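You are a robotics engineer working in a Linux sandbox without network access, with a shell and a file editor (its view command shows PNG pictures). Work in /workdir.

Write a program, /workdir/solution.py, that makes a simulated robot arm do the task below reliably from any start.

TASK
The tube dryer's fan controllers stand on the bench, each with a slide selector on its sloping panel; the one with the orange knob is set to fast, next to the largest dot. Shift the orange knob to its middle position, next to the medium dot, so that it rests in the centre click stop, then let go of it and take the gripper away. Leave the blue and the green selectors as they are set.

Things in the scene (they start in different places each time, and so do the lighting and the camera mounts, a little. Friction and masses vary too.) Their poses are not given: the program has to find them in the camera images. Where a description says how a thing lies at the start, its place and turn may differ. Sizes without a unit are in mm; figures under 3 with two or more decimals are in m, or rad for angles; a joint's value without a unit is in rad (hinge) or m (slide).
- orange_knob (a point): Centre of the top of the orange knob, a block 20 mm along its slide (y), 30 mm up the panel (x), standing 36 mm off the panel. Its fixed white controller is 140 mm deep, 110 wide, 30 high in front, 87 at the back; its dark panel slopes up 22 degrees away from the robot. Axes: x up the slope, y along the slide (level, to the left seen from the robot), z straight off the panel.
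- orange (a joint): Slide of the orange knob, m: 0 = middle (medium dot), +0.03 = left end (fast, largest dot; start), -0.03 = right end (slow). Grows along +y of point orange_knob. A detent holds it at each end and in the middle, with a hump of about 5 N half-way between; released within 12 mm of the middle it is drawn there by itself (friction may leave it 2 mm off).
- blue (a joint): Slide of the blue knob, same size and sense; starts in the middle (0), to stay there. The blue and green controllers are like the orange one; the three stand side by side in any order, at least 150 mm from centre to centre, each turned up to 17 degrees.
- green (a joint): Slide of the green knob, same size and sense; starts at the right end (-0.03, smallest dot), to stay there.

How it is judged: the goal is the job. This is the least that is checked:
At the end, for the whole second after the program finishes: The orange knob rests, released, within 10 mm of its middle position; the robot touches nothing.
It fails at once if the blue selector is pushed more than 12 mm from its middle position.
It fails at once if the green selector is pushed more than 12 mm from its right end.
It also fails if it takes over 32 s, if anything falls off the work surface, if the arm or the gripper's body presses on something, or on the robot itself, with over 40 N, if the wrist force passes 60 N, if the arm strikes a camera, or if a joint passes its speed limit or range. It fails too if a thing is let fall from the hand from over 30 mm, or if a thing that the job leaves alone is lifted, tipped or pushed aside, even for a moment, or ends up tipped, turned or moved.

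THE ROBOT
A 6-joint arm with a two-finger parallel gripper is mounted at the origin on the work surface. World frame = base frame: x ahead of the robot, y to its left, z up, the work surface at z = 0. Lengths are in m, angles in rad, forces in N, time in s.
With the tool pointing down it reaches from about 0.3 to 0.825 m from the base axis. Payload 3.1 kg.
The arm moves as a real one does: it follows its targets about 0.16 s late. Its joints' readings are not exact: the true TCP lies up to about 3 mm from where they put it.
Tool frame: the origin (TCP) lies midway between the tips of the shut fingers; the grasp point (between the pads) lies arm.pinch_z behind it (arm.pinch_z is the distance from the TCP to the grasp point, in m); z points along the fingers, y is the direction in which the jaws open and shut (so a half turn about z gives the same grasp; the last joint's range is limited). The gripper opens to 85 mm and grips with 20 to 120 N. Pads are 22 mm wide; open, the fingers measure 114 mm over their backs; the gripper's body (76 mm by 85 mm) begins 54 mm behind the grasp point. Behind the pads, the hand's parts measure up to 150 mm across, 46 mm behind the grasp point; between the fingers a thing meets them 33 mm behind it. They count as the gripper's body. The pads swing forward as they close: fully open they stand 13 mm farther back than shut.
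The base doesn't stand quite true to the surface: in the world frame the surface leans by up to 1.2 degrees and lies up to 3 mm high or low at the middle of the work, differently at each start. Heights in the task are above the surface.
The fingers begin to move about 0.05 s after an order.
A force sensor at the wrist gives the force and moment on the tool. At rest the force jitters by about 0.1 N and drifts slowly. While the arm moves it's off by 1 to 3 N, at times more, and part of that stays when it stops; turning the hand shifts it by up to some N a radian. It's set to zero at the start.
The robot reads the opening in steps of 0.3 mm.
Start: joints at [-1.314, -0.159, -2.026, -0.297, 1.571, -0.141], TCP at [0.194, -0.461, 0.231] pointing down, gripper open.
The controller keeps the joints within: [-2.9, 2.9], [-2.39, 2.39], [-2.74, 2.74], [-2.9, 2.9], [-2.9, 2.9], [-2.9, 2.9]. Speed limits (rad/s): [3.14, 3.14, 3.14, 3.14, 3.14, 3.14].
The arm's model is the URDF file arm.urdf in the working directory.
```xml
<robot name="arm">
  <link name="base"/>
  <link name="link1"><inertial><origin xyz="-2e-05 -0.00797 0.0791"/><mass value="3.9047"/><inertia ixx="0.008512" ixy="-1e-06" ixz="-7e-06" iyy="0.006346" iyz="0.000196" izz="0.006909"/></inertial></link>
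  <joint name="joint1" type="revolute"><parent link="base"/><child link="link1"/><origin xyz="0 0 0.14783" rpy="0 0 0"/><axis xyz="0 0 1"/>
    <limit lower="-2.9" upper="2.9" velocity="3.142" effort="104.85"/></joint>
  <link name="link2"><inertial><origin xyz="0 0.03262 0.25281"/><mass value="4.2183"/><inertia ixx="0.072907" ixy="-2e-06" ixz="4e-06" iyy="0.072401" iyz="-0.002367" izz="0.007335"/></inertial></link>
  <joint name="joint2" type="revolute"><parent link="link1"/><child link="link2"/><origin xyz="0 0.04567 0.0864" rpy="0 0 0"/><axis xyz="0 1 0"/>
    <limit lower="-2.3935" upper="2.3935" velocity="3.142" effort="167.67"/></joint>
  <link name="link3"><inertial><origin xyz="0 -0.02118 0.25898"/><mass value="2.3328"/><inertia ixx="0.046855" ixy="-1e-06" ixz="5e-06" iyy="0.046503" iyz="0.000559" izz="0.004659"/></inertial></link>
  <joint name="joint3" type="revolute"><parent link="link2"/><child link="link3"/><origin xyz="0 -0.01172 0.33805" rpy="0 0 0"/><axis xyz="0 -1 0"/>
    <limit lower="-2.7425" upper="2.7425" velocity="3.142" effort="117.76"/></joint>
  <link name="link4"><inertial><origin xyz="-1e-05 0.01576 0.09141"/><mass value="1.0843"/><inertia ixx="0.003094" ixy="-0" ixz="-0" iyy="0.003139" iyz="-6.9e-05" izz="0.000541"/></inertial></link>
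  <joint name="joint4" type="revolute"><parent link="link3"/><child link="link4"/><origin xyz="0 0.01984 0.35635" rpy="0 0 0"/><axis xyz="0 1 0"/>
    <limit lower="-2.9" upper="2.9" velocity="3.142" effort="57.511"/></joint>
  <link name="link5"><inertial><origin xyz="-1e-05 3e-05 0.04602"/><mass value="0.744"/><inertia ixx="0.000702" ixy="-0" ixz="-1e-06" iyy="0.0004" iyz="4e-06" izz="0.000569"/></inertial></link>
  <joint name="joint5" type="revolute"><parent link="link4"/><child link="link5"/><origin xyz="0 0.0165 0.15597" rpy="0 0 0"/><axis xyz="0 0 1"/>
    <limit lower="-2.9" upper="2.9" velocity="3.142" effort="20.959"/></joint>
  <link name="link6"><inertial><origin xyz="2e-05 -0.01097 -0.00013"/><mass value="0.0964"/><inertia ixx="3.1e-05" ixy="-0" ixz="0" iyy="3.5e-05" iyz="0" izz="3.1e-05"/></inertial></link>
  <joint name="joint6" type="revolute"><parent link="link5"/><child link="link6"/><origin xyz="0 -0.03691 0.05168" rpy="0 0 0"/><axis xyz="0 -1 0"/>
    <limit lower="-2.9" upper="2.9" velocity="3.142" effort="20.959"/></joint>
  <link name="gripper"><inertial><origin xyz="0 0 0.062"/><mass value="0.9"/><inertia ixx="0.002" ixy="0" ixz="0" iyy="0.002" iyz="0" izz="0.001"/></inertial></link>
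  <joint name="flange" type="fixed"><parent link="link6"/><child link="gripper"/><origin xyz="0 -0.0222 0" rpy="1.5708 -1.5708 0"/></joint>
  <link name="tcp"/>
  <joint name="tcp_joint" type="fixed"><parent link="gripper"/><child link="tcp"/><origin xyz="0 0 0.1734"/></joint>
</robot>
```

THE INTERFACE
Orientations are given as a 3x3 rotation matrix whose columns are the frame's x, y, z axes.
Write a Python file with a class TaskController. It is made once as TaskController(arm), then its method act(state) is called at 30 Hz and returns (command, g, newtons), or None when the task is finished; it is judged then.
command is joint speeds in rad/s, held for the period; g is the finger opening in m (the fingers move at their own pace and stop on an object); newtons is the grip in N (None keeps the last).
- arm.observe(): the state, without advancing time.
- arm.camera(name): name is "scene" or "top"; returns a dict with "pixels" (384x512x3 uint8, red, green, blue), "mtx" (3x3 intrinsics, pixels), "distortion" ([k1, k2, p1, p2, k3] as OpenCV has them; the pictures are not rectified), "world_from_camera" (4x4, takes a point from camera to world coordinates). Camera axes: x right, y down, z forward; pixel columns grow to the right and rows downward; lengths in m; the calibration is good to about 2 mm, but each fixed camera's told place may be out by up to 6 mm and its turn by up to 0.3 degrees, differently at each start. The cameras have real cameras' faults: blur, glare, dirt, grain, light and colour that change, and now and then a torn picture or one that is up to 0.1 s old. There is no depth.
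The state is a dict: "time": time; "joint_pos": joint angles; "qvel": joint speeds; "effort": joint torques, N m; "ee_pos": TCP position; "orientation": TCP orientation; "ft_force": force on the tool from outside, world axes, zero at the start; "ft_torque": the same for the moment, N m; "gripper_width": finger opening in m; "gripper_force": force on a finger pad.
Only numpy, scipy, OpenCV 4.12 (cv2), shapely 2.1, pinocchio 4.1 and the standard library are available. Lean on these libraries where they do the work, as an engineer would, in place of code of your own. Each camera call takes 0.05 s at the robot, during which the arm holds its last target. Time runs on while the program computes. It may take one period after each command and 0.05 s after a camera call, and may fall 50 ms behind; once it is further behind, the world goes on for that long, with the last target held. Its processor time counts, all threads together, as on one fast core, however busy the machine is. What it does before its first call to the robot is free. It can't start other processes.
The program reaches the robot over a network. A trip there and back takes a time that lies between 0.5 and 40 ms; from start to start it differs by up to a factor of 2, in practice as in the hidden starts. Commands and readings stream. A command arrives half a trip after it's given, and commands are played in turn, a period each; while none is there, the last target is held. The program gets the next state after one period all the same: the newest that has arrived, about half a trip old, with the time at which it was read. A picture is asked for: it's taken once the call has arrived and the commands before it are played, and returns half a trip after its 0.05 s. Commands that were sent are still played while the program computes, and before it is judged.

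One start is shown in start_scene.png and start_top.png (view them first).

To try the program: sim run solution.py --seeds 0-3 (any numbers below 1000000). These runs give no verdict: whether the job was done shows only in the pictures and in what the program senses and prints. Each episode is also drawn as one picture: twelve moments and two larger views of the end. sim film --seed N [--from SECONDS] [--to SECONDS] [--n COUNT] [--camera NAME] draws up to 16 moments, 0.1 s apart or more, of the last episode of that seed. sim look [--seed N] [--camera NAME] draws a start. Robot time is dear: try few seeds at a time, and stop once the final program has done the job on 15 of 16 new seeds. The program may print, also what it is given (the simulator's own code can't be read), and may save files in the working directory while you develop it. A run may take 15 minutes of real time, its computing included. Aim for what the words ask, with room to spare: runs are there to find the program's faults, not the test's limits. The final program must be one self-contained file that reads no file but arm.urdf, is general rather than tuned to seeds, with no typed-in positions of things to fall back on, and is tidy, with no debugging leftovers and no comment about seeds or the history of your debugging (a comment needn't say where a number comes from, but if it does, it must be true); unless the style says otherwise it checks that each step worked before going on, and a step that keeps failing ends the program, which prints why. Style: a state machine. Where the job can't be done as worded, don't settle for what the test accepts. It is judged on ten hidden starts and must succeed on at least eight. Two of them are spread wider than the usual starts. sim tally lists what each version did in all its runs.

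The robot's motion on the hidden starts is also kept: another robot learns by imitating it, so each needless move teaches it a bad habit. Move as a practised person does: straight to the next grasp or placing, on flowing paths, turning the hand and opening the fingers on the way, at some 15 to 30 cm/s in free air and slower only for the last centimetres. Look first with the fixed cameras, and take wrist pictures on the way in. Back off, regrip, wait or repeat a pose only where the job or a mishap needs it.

View /workdir/start_scene.png

View /workdir/start_top.png

```bash
cd /workdir; ls -la; cat arm.urdf | head -60; sim --help; sim run --help; sim look --help; python3 -c "import sys;print(sys.version)"; nproc
```

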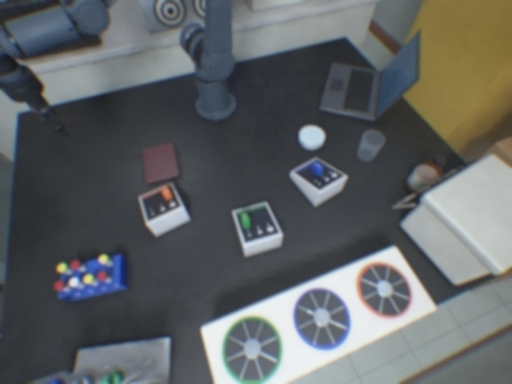

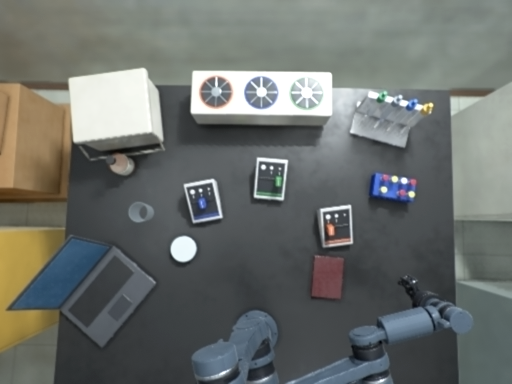

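```text
total 456
drwxr-xr-x  3 agent agent   4096 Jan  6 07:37 .
drwxr-xr-x 23 root  root    4096 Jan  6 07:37 ..
-rw-r--r--  1 agent agent   3044 Jan  1  1970 arm.urdf
drwxr-xr-x  2 agent agent   4096 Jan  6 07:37 pics
-rw-r--r--  1 agent agent 241534 Jan  1  1970 start_scene.png
-rw-r--r--  1 agent agent 206170 Jan  1  1970 start_top.png
<robot name="arm">
  <link name="base"/>
  <link name="link1"><inertial><origin xyz="-2e-05 -0.00797 0.0791"/><mass value="3.9047"/><inertia ixx="0.008512" ixy="-1e-06" ixz="-7e-06" iyy="0.006346" iyz="0.000196" izz="0.006909"/></inertial></link>
  <joint name="joint1" type="revolute"><parent link="base"/><child link="link1"/><origin xyz="0 0 0.14783" rpy="0 0 0"/><axis xyz="0 0 1"/>
    <limit lower="-2.9" upper="2.9" velocity="3.142" effort="104.85"/></joint>
  <link name="link2"><inertial><origin xyz="0 0.03262 0.25281"/><mass value="4.2183"/><inertia ixx="0.072907" ixy="-2e-06" ixz="4e-06" iyy="0.072401" iyz="-0.002367" izz="0.007335"/></inertial></link>
  <joint name="joint2" type="revolute"><parent link="link1"/><child link="link2"/><origin xyz="0 0.04567 0.0864" rpy="0 0 0"/><axis xyz="0 1 0"/>
    <limit lower="-2.3935" upper="2.3935" velocity="3.142" effort="167.67"/></joint>
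  <link name="link3"><inertial><origin xyz="0 -0.02118 0.25898"/><mass value="2.3328"/><inertia ixx="0.046855" ixy="-1e-06" ixz="5e-06" iyy="0.046503" iyz="0.000559" izz="0.004659"/></inertial></link>
  <joint name="joint3" type="revolute"><parent link="link2"/><child link="link3"/><origin xyz="0 -0.01172 0.33805" rpy="0 0 0"/><axis xyz="0 -1 0"/>
    <limit lower="-2.7425" upper="2.7425" velocity="3.142" effort="117.76"/></joint>
  <link name="link4"><inertial><origin xyz="-1e-05 0.01576 0.09141"/><mass value="1.0843"/><inertia ixx="0.003094" ixy="-0" ixz="-0" iyy="0.003139" iyz="-6.9e-05" izz="0.000541"/></inertial></link>
  <joint name="joint4" type="revolute"><parent link="link3"/><child link="link4"/><origin xyz="0 0.01984 0.35635" rpy="0 0 0"/><axis xyz="0 1 0"/>
    <limit lower="-2.9" upper="2.9" velocity="3.142" effort="57.511"/></joint>
  <link name="link5"><inertial><origin xyz="-1e-05 3e-05 0.04602"/><mass value="0.744"/><inertia ixx="0.000702" ixy="-0" ixz="-1e-06" iyy="0.0004" iyz="4e-06" izz="0.000569"/></inertial></link>
  <joint name="joint5" type="revolute"><parent link="link4"/><child link="link5"/><origin xyz="0 0.0165 0.15597" rpy="0 0 0"/><axis xyz="0 0 1"/>
    <limit lower="-2.9" upper="2.9" velocity="3.142" effort="20.959"/></joint>
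  <link name="link6"><inertial><origin xyz="2e-05 -0.01097 -0.00013"/><mass value="0.0964"/><inertia ixx="3.1e-05" ixy="-0" ixz="0" iyy="3.5e-05" iyz="0" izz="3.1e-05"/></inertial></link>
  <joint name="joint6" type="revolute"><parent link="link5"/><child link="link6"/><origin xyz="0 -0.03691 0.05168" rpy="0 0 0"/><axis xyz="0 -1 0"/>
    <limit lower="-2.9" upper="2.9" velocity="3.142" effort="20.959"/></joint>
  <link name="gripper"><inertial><origin xyz="0 0 0.062"/><mass value="0.9"/><inertia ixx="0.002" ixy="0" ixz="0" iyy="0.002" iyz="0" izz="0.001"/></inertial></link>
  <joint name="flange" type="fixed"><parent link="link6"/><child link="gripper"/><origin xyz="0 -0.0222 0" rpy="1.5708 -1.5708 0"/></joint>
  <link name="tcp"/>
  <joint name="tcp_joint" type="fixed"><parent link="gripper"/><child link="tcp"/><origin xyz="0 0 0.1734"/></joint>
</robot>usage: sim [-h] {run,look,film,tally} ...

positional arguments:
  {run,look,film,tally}

options:
  -h, --help            show this help message and exit
usage: sim run [-h] [--seeds SEEDS] [--film] program

positional arguments:
  program

options:
  -h, --help     show this help message and exit
  --seeds SEEDS
  --film
usage: sim look [-h] [--seed SEED] [--camera CAMERA]

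options:
  -h, --help       show this help message and exit
  --seed SEED
  --camera CAMERA
3.13.15 (main, Aug  5 2026, 12:25:43) [GCC 15.3.0]
4
```

```bash
cd /workdir; mkdir -p data; cat > grab.py <<'E'
import numpy as np, pickle, time, os
class TaskController:
    def __init__(s, arm):
        s.arm=arm
    def act(s, st):
        d={'st':st,'pinch':s.arm.pinch_z}
        for n in ('top','scene'):
            d[n]=[s.arm.camera(n) for _ in range(3)]
        k=len(os.listdir('data'))
        pickle.dump(d,open('data/g%02d.pkl'%k,'wb'))
        print(k, s.arm.pinch_z, st['ee_pos'], [a for a in dir(s.arm) if a[0]!='_'])
        if k==0:
            print(st)
            for n in ('top','scene'):
                print({a:b for a,b in d[n][0].items() if a!='pixels'})
        return None
E
time sim run grab.py --seeds 0-5; ls pics data; sim film --help
```

```text
seed 0: ran (1.6 s)
  peaks (forces smoothed over 0.04 s; joint_speed as a share of its limit): {'wrist_N': 0.06, 'joint_speed': 0.0}
  printed:
    2 0.0187 [ 0.19405285 -0.45657625  0.22607293] ['PlanningError', 'camera', 'observe', 'pinch_z']
seed 1: ran (1.6 s)
  peaks (forces smoothed over 0.04 s; joint_speed as a share of its limit): {'wrist_N': 0.03, 'joint_speed': 0.0}
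  printed:
    3 0.0187 [ 0.19124199 -0.45998011  0.2295394 ] ['PlanningError', 'camera', 'observe', 'pinch_z']
seed 2: ran (1.6 s)
  peaks (forces smoothed over 0.04 s; joint_speed as a share of its limit): {'wrist_N': 0.03, 'joint_speed': 0.0}
  printed:
    1 0.0187 [ 0.19462251 -0.45634178  0.22605186] ['PlanningError', 'camera', 'observe', 'pinch_z']
seed 3: ran (1.6 s)
  peaks (forces smoothed over 0.04 s; joint_speed as a share of its limit): {'wrist_N': 0.08, 'joint_speed': 0.0}
  printed:
    0 0.0187 [ 0.19615472 -0.45800758  0.22953352] ['PlanningError', 'camera', 'observe', 'pinch_z']
    {'time': 0.0, 'joint_pos': array([-1.30939246, -0.15851213, -2.02644395, -0.28907151,  1.57438705,
           -0.14099988]), 'qvel': array([-0.002163  ,  0.00065566,  0.00173088,  0.00105438, -0.0006031 ,
           -0.00122869]), 'effort': array([-3.09226081e-01, -2.35580476e+01,  2.75798598e+01, -4.58918869e+00,
           -1.74803584e-02, -7.29811787e-04]), 'ee_pos': array([ 0.19615472, -0.45800758,  0.22953352]), 'orientation': array([[ 0.39162307, -0.9201247 ,  0.00138474],
           [-0.92009534, -0.39159745,  0.00871788],
           [-0.00747928, -0.00468821, -0.99996104]]), 'ft_force': array([0., 0., 0.]), 'ft_torque': array([-0.00393222,  0.00061589,  0.00299763]), 'gripper_force': 0.0, 'gripper_width': 0.085398}
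    {'mtx': array([[342.16533333,   0.        , 255.5       ],
           [  0.        , 342.16533333, 191.5       ],
           [  0.        ,   0.        ,   1.        ]]), 'distortion': array([-0.05,  0.06,  0.  ,  0.  ,  0.  ]), 'world_from_camera': array([[ 0.02359458, -0.99597777,  0.08643823,  0.39879585],
           [-0.99963254, -0.02234999,  0.01533841, -0.01463054],
           [-0.01334482, -0.08676837, -0.99613913,  1.3103023 ],
           [ 0.        ,  0.        ,  0.        ,  1.        ]])}
    {'mtx': array([[278.48533333,   0.        , 262.58266667],
           [  0.        , 278.48533333, 192.43866667],
           [  0.        ,   0.        ,   1.        ]]), 'distortion': array([0., 0., 0., 0., 0.]), 'world_from_camera': array([[ 0.39980537,  0.80713038, -0.43439178,  0.87991876],
           [ 0.91655444, -0.34731073,  0.19825039, -0.18247146],
           [ 0.00914498, -0.47740529, -0.87863563,  0.81636652],
           [ 0.        ,  0.        ,  0.        ,  1.        ]])}
seed 4: ran (1.6 s)
  peaks (forces smoothed over 0.04 s; joint_speed as a share of its limit): {'wrist_N': 0.01, 'joint_speed': 0.0}
  printed:
    5 0.0187 [ 0.1920846  -0.45965177  0.22953526] ['PlanningError', 'camera', 'observe', 'pinch_z']
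seed 5: ran (1.6 s)
  peaks (forces smoothed over 0.04 s; joint_speed as a share of its limit): {'wrist_N': 0.05, 'joint_speed': 0.0}
  printed:
    4 0.0187 [ 0.19440723 -0.45642921  0.22606968] ['PlanningError', 'camera', 'observe', 'pinch_z']
6 run
data:
g00.pkl
g01.pkl
g02.pkl
g03.pkl
g04.pkl
g05.pkl

pics:
usage: sim film [-h] [--seed SEED] [--from START] [--to STOP] [--n N]
                [--camera CAMERA]

options:
  -h, --help       show this help message and exit
  --seed SEED
  --from START
  --to STOP
  --n N
  --camera CAMERA

real	0m6.715s
user	0m0.025s
sys	0m0.004s
```

```bash
cd /workdir; ls run; sim look --seed 6; sim look --seed 7 --camera top;  ls -R pics run; cat > view.py <<'E'
import pickle,cv2,numpy as np,glob
rows=[]
fs=sorted(glob.glob('data/g*.pkl'))
for f in fs:
    d=pickle.load(open(f,'rb'))
    rows.append(np.hstack([d['top'][0]['pixels'],d['scene'][0]['pixels']]))
    print(d['top'][0]['world_from_camera'][:3,3],d['scene'][0]['world_from_camera'][:3,3],d['scene'][0]['mtx'][0,0],d['top'][0]['mtx'][0,0])
im=np.vstack([np.hstack(rows[i:i+2]) for i in range(0,6,2)])
cv2.imwrite('all.png',im[...,::-1])
E
python3 view.py
```

View /workdir/all.png

```text
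picture: /workdir/pics/look_1.png
picture: /workdir/pics/look_2.png
pics:
look_1.png
look_2.png
[ 0.39879585 -0.01463054  1.3103023 ] [ 0.87991876 -0.18247146  0.81636652] 278.4853333333333 342.1653333333333
[ 0.4061422  -0.00933113  1.31523677] [ 0.89340533 -0.17218883  0.8087043 ] 278.4853333333333 342.1653333333333
[ 0.41834454 -0.03216467  1.29003492] [ 0.87784269 -0.17770664  0.82604101] 278.4853333333333 342.1653333333333
[ 0.42120828 -0.00611288  1.31085534] [ 0.89375103 -0.19131162  0.78243862] 278.4853333333333 342.1653333333333
[ 0.41175343 -0.01862203  1.29817267] [ 0.88428737 -0.19535434  0.8086124 ] 278.4853333333333 342.1653333333333
[ 0.41747931 -0.01524488  1.31456211] [ 0.90229803 -0.14992603  0.81145013] 278.4853333333333 342.1653333333333
ls: cannot access 'run': No such file or directory
ls: cannot access 'run': No such file or directory
```

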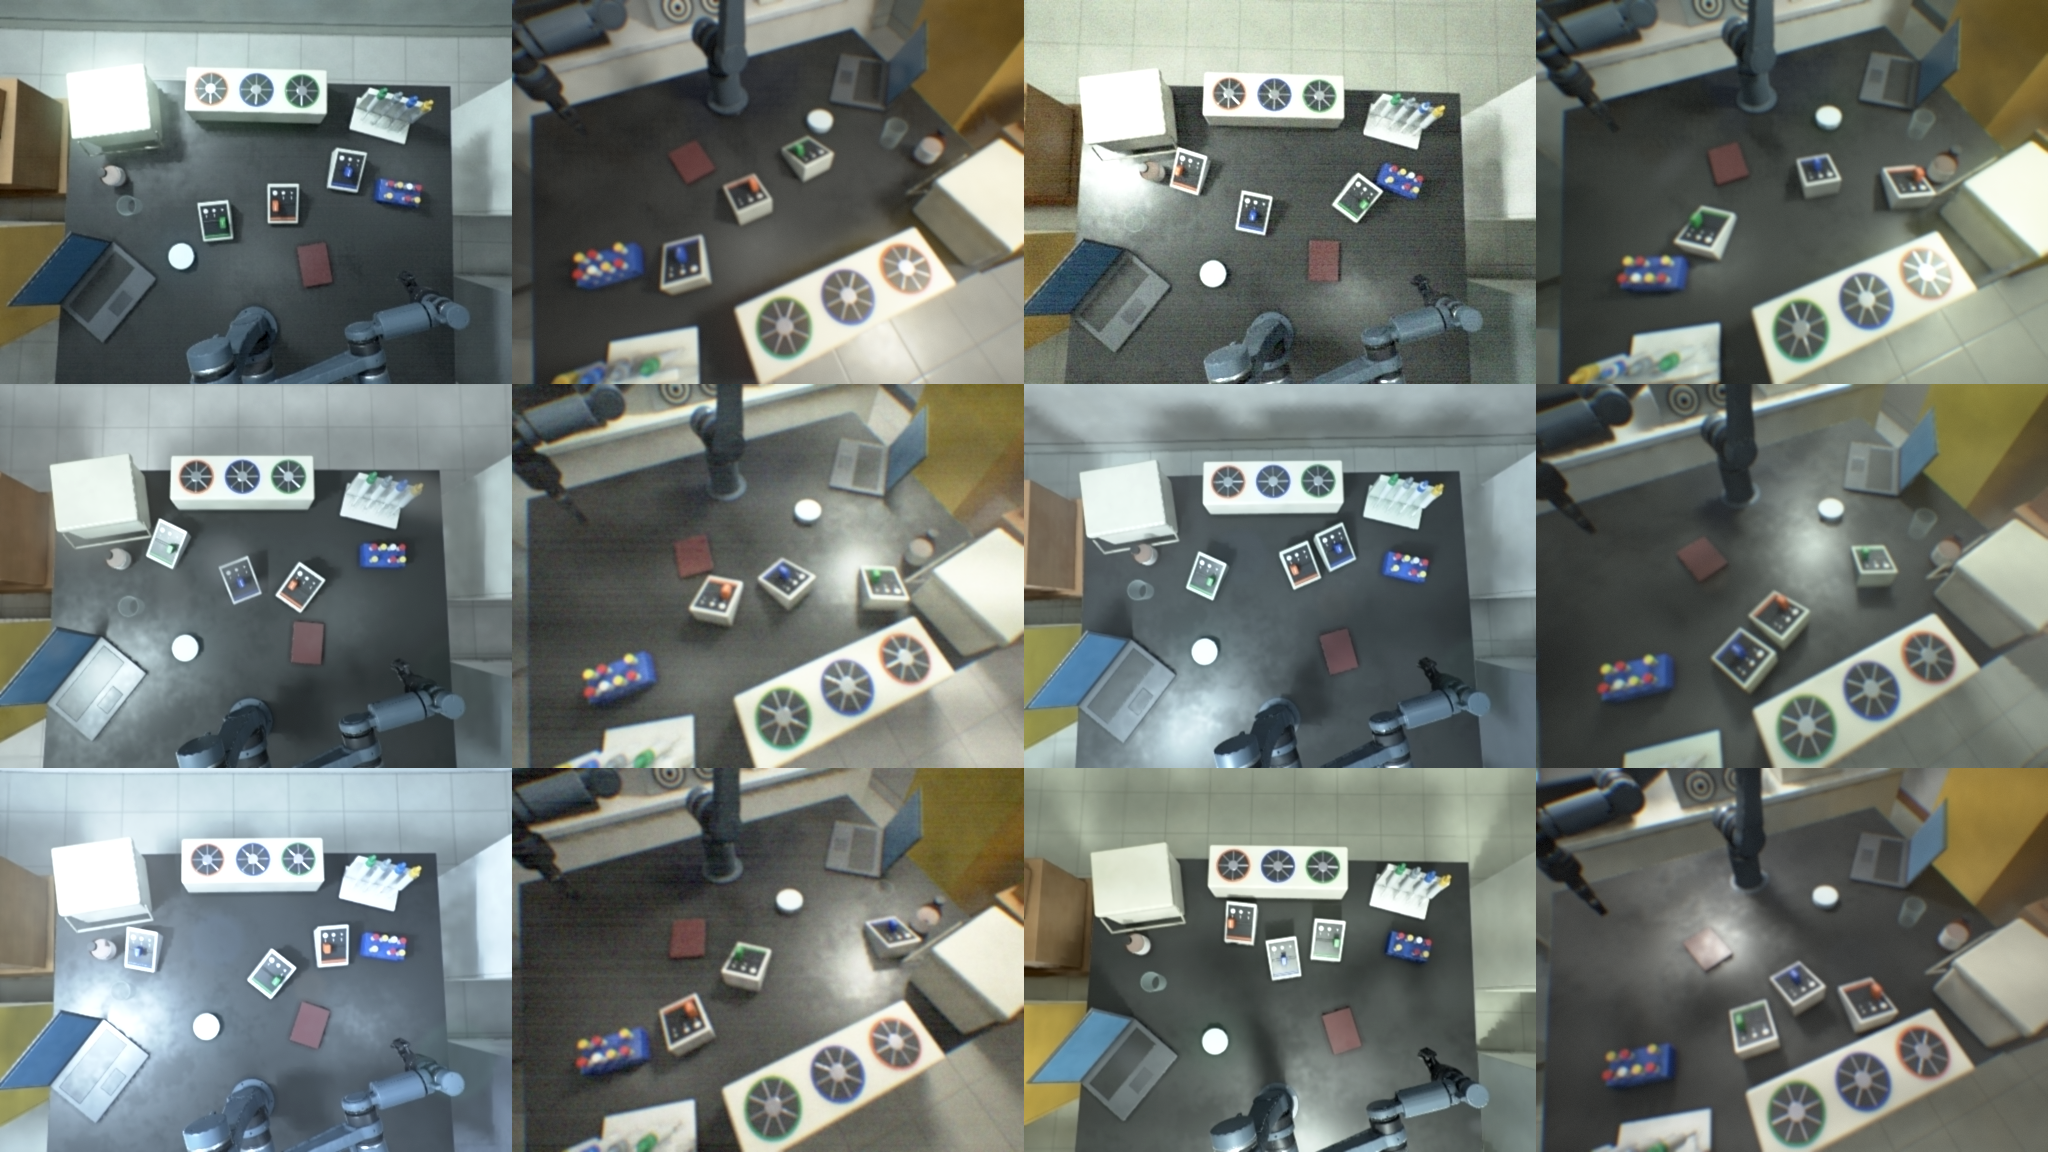

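```bash
cd /workdir; cat > view2.py <<'E'
import pickle,cv2,numpy as np,glob
pts=[((283,204),(236,198)),((165,171),(372,187)),((301,203),(204,216)),((276,181),(243,233)),((332,177),(174,256)),((216,155),(332,236))]
r1=[];r2=[]
for f,(a,b) in zip(sorted(glob.glob('data/g*.pkl')),pts):
    d=pickle.load(open(f,'rb'))
    for n,p,r in(('top',a,r1),('scene',b,r2)):
        im=np.mean([c['pixels'] for c in d[n]],0).astype(np.uint8)
        r.append(cv2.resize(im[p[1]-36:p[1]+36,p[0]-36:p[0]+36],None,fx=7,fy=7,interpolation=cv2.INTER_CUBIC))
cv2.imwrite('z.png',np.vstack([np.hstack(r1[:3]),np.hstack(r2[:3]),np.hstack(r1[3:]),np.hstack(r2[3:])])[...,::-1])
E
python3 view2.py
```

View /workdir/z.png

View /workdir/pics/look_1.png

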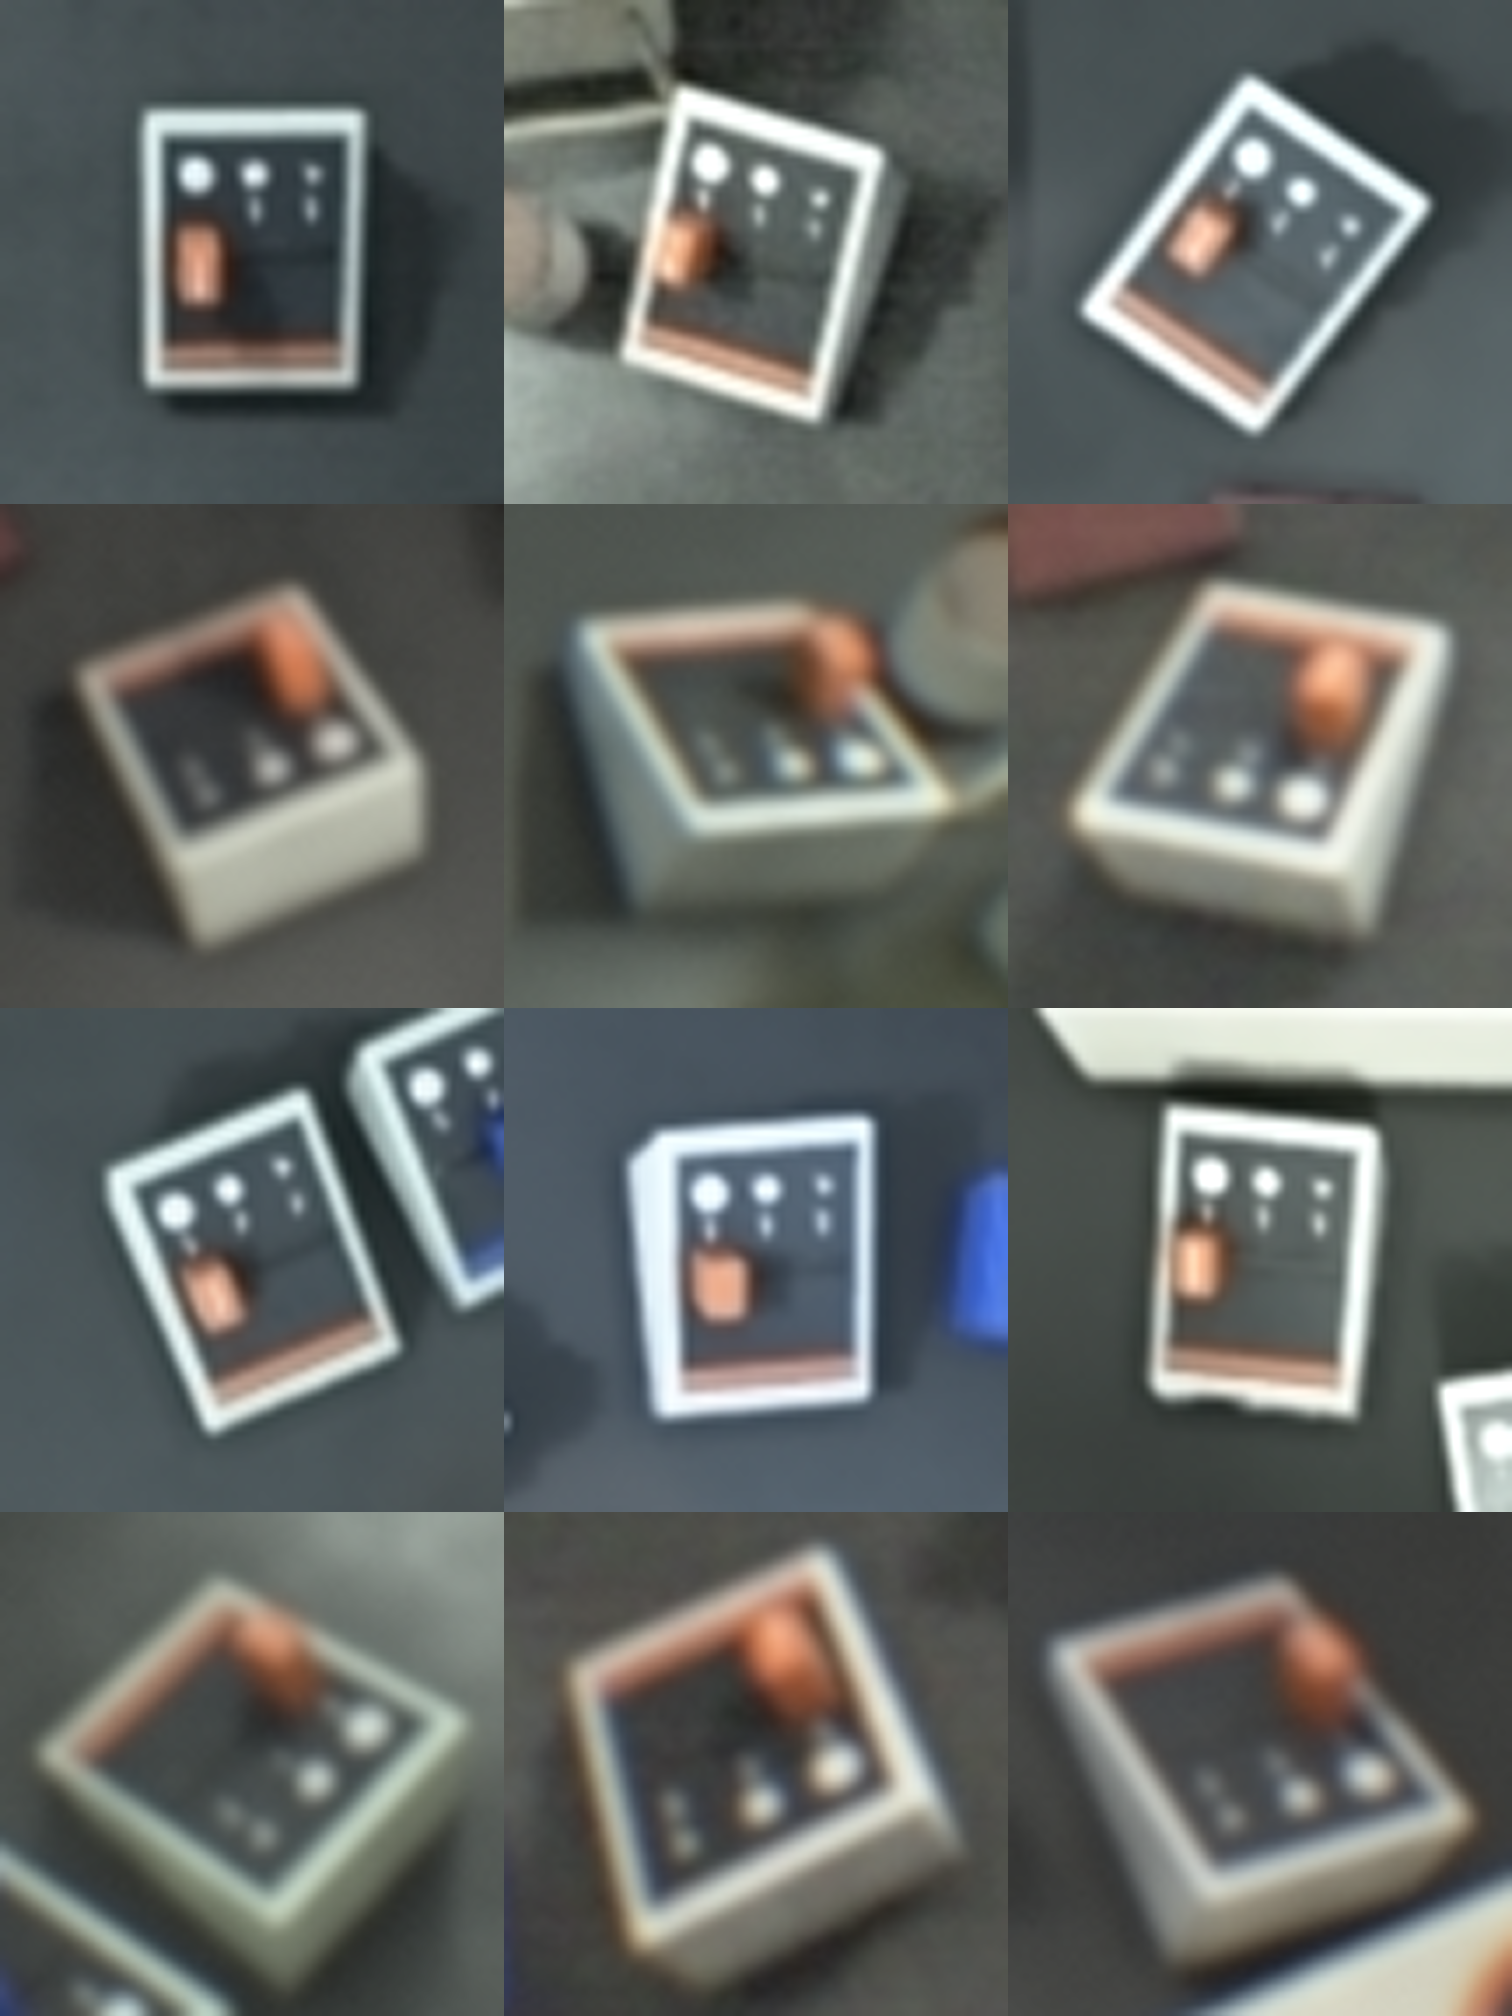

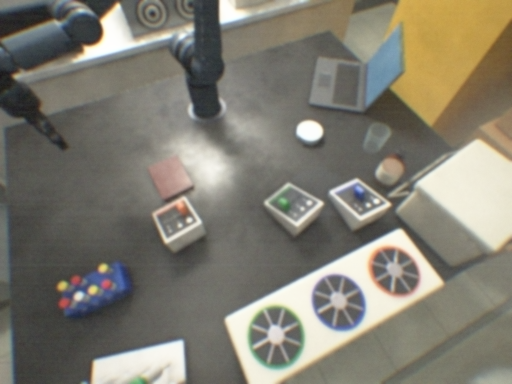

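```bash
cd /workdir; cat > lay.py <<'E'
import pickle,cv2,numpy as np,glob
from scipy.optimize import minimize
from scipy.spatial.transform import Rotation as Ro
pts=[((283,204),0),((165,171),-17),((301,203),-35),((276,181),22),((332,177),3),((216,155),-5)]
def frame(p):
    return Ro.from_euler('ZY',[p[2],-np.radians(22)]).as_matrix(),np.array([p[0],p[1],.0585])
def warp(im,c,p,res,hu,hv):
    R,t=frame(p);T=np.linalg.inv(c['world_from_camera'])
    P=c['mtx']@T[:3]
    A=np.array([[0,-res,hu],[-res,0,hv],[0,0,1]])
    M=np.vstack([np.c_[R[:,:2],t],[0,0,1]])
    return cv2.warpPerspective(im,P@M@A,(int(round(2*hv/res))+1,int(round(2*hu/res))+1),flags=cv2.INTER_CUBIC|cv2.WARP_INVERSE_MAP)
T=np.zeros((181,141),np.float32);T[15:166,15:126]=1;T[26:155,23:118]=0;T=cv2.GaussianBlur(T,(0,0),2.5)
out=[]
for f,(a,yaw) in zip(sorted(glob.glob('data/g*.pkl')),pts):
    d=pickle.load(open(f,'rb'));c=d['top'][0]
    im=cv2.undistort(np.mean([c['pixels'] for c in d['top']],0).astype(np.float32),c['mtx'],c['distortion'])
    W=c['world_from_camera'];r=W[:3,:3]@np.linalg.inv(c['mtx'])@[*a,1];x=W[:3,3]+r*(.0585-W[2,3])/r[2]
    g=im[...,2].copy()
    F=lambda p:-np.corrcoef(warp(g,c,p,.001,.09,.07).ravel(),T.ravel())[0,1]
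    p0=np.array([x[0],x[1],np.radians(yaw)])
    s=minimize(F,p0,method='Nelder-Mead',options=dict(initial_simplex=p0+np.vstack([np.zeros(3),np.diag([.005,.005,.05])])))
    print(s.x,s.fun)
    out.append(warp(im,c,s.x,.00025,.09,.07))
m=np.mean([out[i] for i in (0,2,3,5)],0)
im=np.clip(np.hstack([out[0],out[2],m]),0,255).astype(np.uint8)
cv2.imwrite('z.png',im[...,::-1])
np.set_printoptions(linewidth=200)
print('u profile v=0');[print(90-i/4,m[i,270:290].mean(0).round()) for i in range(0,721,8)]
print('v profile u=-30',[(70-i/4,int(m[470:490,i,1].mean())) for i in range(0,561,8)])
E
python3 lay.py
```

View /workdir/z.png

```text
[ 0.46593489 -0.09524973  0.02848936] -0.8431660881988813
[ 0.60143259  0.31972992 -0.28862618] -0.8226465375431946
[ 0.48636135 -0.17972975 -0.62211214] -0.85746365980612
[ 0.5623274  -0.08435861  0.37860782] -0.8492328262386704
[ 0.56349827 -0.30203842  0.05977637] -0.7828904692398483
[ 0.67024126  0.15255122 -0.10307548] -0.8215024035910906
u profile v=0
90.0 [46. 54. 54.]
88.0 [44. 52. 52.]
86.0 [41. 50. 49.]
84.0 [42. 52. 52.]
82.0 [51. 61. 61.]
80.0 [83. 95. 94.]
78.0 [129. 142. 141.]
76.0 [186. 199. 198.]
74.0 [222. 236. 235.]
72.0 [238. 250. 250.]
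70.0 [234. 247. 246.]
68.0 [222. 236. 237.]
66.0 [189. 204. 205.]
64.0 [144. 158. 160.]
62.0 [104. 118. 120.]
60.0 [82. 96. 99.]
58.0 [73. 86. 90.]
56.0 [74. 87. 91.]
54.0 [ 84.  97. 101.]
52.0 [105. 118. 122.]
50.0 [145. 159. 163.]
48.0 [190. 204. 207.]
46.0 [225. 236. 239.]
44.0 [241. 249. 251.]
42.0 [245. 253. 255.]
40.0 [231. 242. 244.]
38.0 [202. 214. 218.]
36.0 [157. 170. 174.]
34.0 [119. 132. 136.]
32.0 [100. 113. 117.]
30.0 [108. 121. 125.]
28.0 [124. 136. 140.]
26.0 [138. 150. 154.]
24.0 [146. 157. 161.]
22.0 [143. 154. 158.]
20.0 [129. 140. 143.]
18.0 [109. 119. 123.]
16.0 [ 90. 100. 103.]
14.0 [79. 88. 92.]
12.0 [73. 81. 85.]
10.0 [71. 79. 82.]
8.0 [68. 76. 78.]
6.0 [67. 74. 76.]
4.0 [66. 73. 75.]
2.0 [66. 73. 75.]
0.0 [66. 72. 74.]
-2.0 [64. 70. 72.]
-4.0 [63. 69. 71.]
-6.0 [64. 70. 72.]
-8.0 [66. 72. 74.]
-10.0 [68. 74. 76.]
-12.0 [69. 75. 78.]
-14.0 [69. 76. 79.]
-16.0 [69. 77. 79.]
-18.0 [70. 77. 80.]
-20.0 [70. 77. 80.]
-22.0 [70. 77. 81.]
-24.0 [70. 78. 81.]
-26.0 [70. 78. 81.]
-28.0 [70. 78. 82.]
-30.0 [70. 79. 82.]
-32.0 [70. 79. 82.]
-34.0 [71. 79. 82.]
-36.0 [72. 79. 82.]
-38.0 [73. 78. 81.]
-40.0 [75. 78. 79.]
-42.0 [78. 77. 77.]
-44.0 [80. 75. 73.]
-46.0 [85. 75. 70.]
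-48.0 [93. 77. 70.]
-50.0 [107.  85.  76.]
-52.0 [128. 101.  90.]
-54.0 [151. 121. 107.]
-56.0 [169. 136. 121.]
-58.0 [174. 142. 126.]
-60.0 [171. 141. 126.]
-62.0 [169. 143. 129.]
-64.0 [181. 161. 148.]
-66.0 [204. 190. 179.]
-68.0 [223. 215. 206.]
-70.0 [230. 227. 220.]
-72.0 [226. 228. 223.]
-74.0 [209. 214. 211.]
-76.0 [178. 185. 183.]
-78.0 [135. 144. 143.]
-80.0 [ 95. 104. 104.]
-82.0 [66. 76. 76.]
-84.0 [53. 63. 64.]
-86.0 [51. 60. 61.]
-88.0 [53. 62. 63.]
-90.0 [57. 66. 67.]
v profile u=-30 [(70.0, 77), (68.0, 75), (66.0, 72), (64.0, 71), (62.0, 75), (60.0, 95), (58.0, 131), (56.0, 179), (54.0, 216), (52.0, 230), (50.0, 220), (48.0, 185), (46.0, 134), (44.0, 96), (42.0, 74), (40.0, 70), (38.0, 73), (36.0, 77), (34.0, 81), (32.0, 82), (30.0, 83), (28.0, 84), (26.0, 84), (24.0, 83), (22.0, 83), (20.0, 82), (18.0, 79), (16.0, 76), (14.0, 73), (12.0, 73), (10.0, 74), (8.0, 75), (6.0, 76), (4.0, 77), (2.0, 78), (0.0, 78), (-2.0, 78), (-4.0, 79), (-6.0, 79), (-8.0, 80), (-10.0, 81), (-12.0, 82), (-14.0, 83), (-16.0, 84), (-18.0, 84), (-20.0, 85), (-22.0, 85), (-24.0, 85), (-26.0, 85), (-28.0, 85), (-30.0, 85), (-32.0, 85), (-34.0, 85), (-36.0, 85), (-38.0, 84), (-40.0, 84), (-42.0, 88), (-44.0, 99), (-46.0, 127), (-48.0, 164), (-50.0, 202), (-52.0, 220), (-54.0, 211), (-56.0, 174), (-58.0, 124), (-60.0, 85), (-62.0, 63), (-64.0, 58), (-66.0, 59), (-68.0, 60), (-70.0, 62)]
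```

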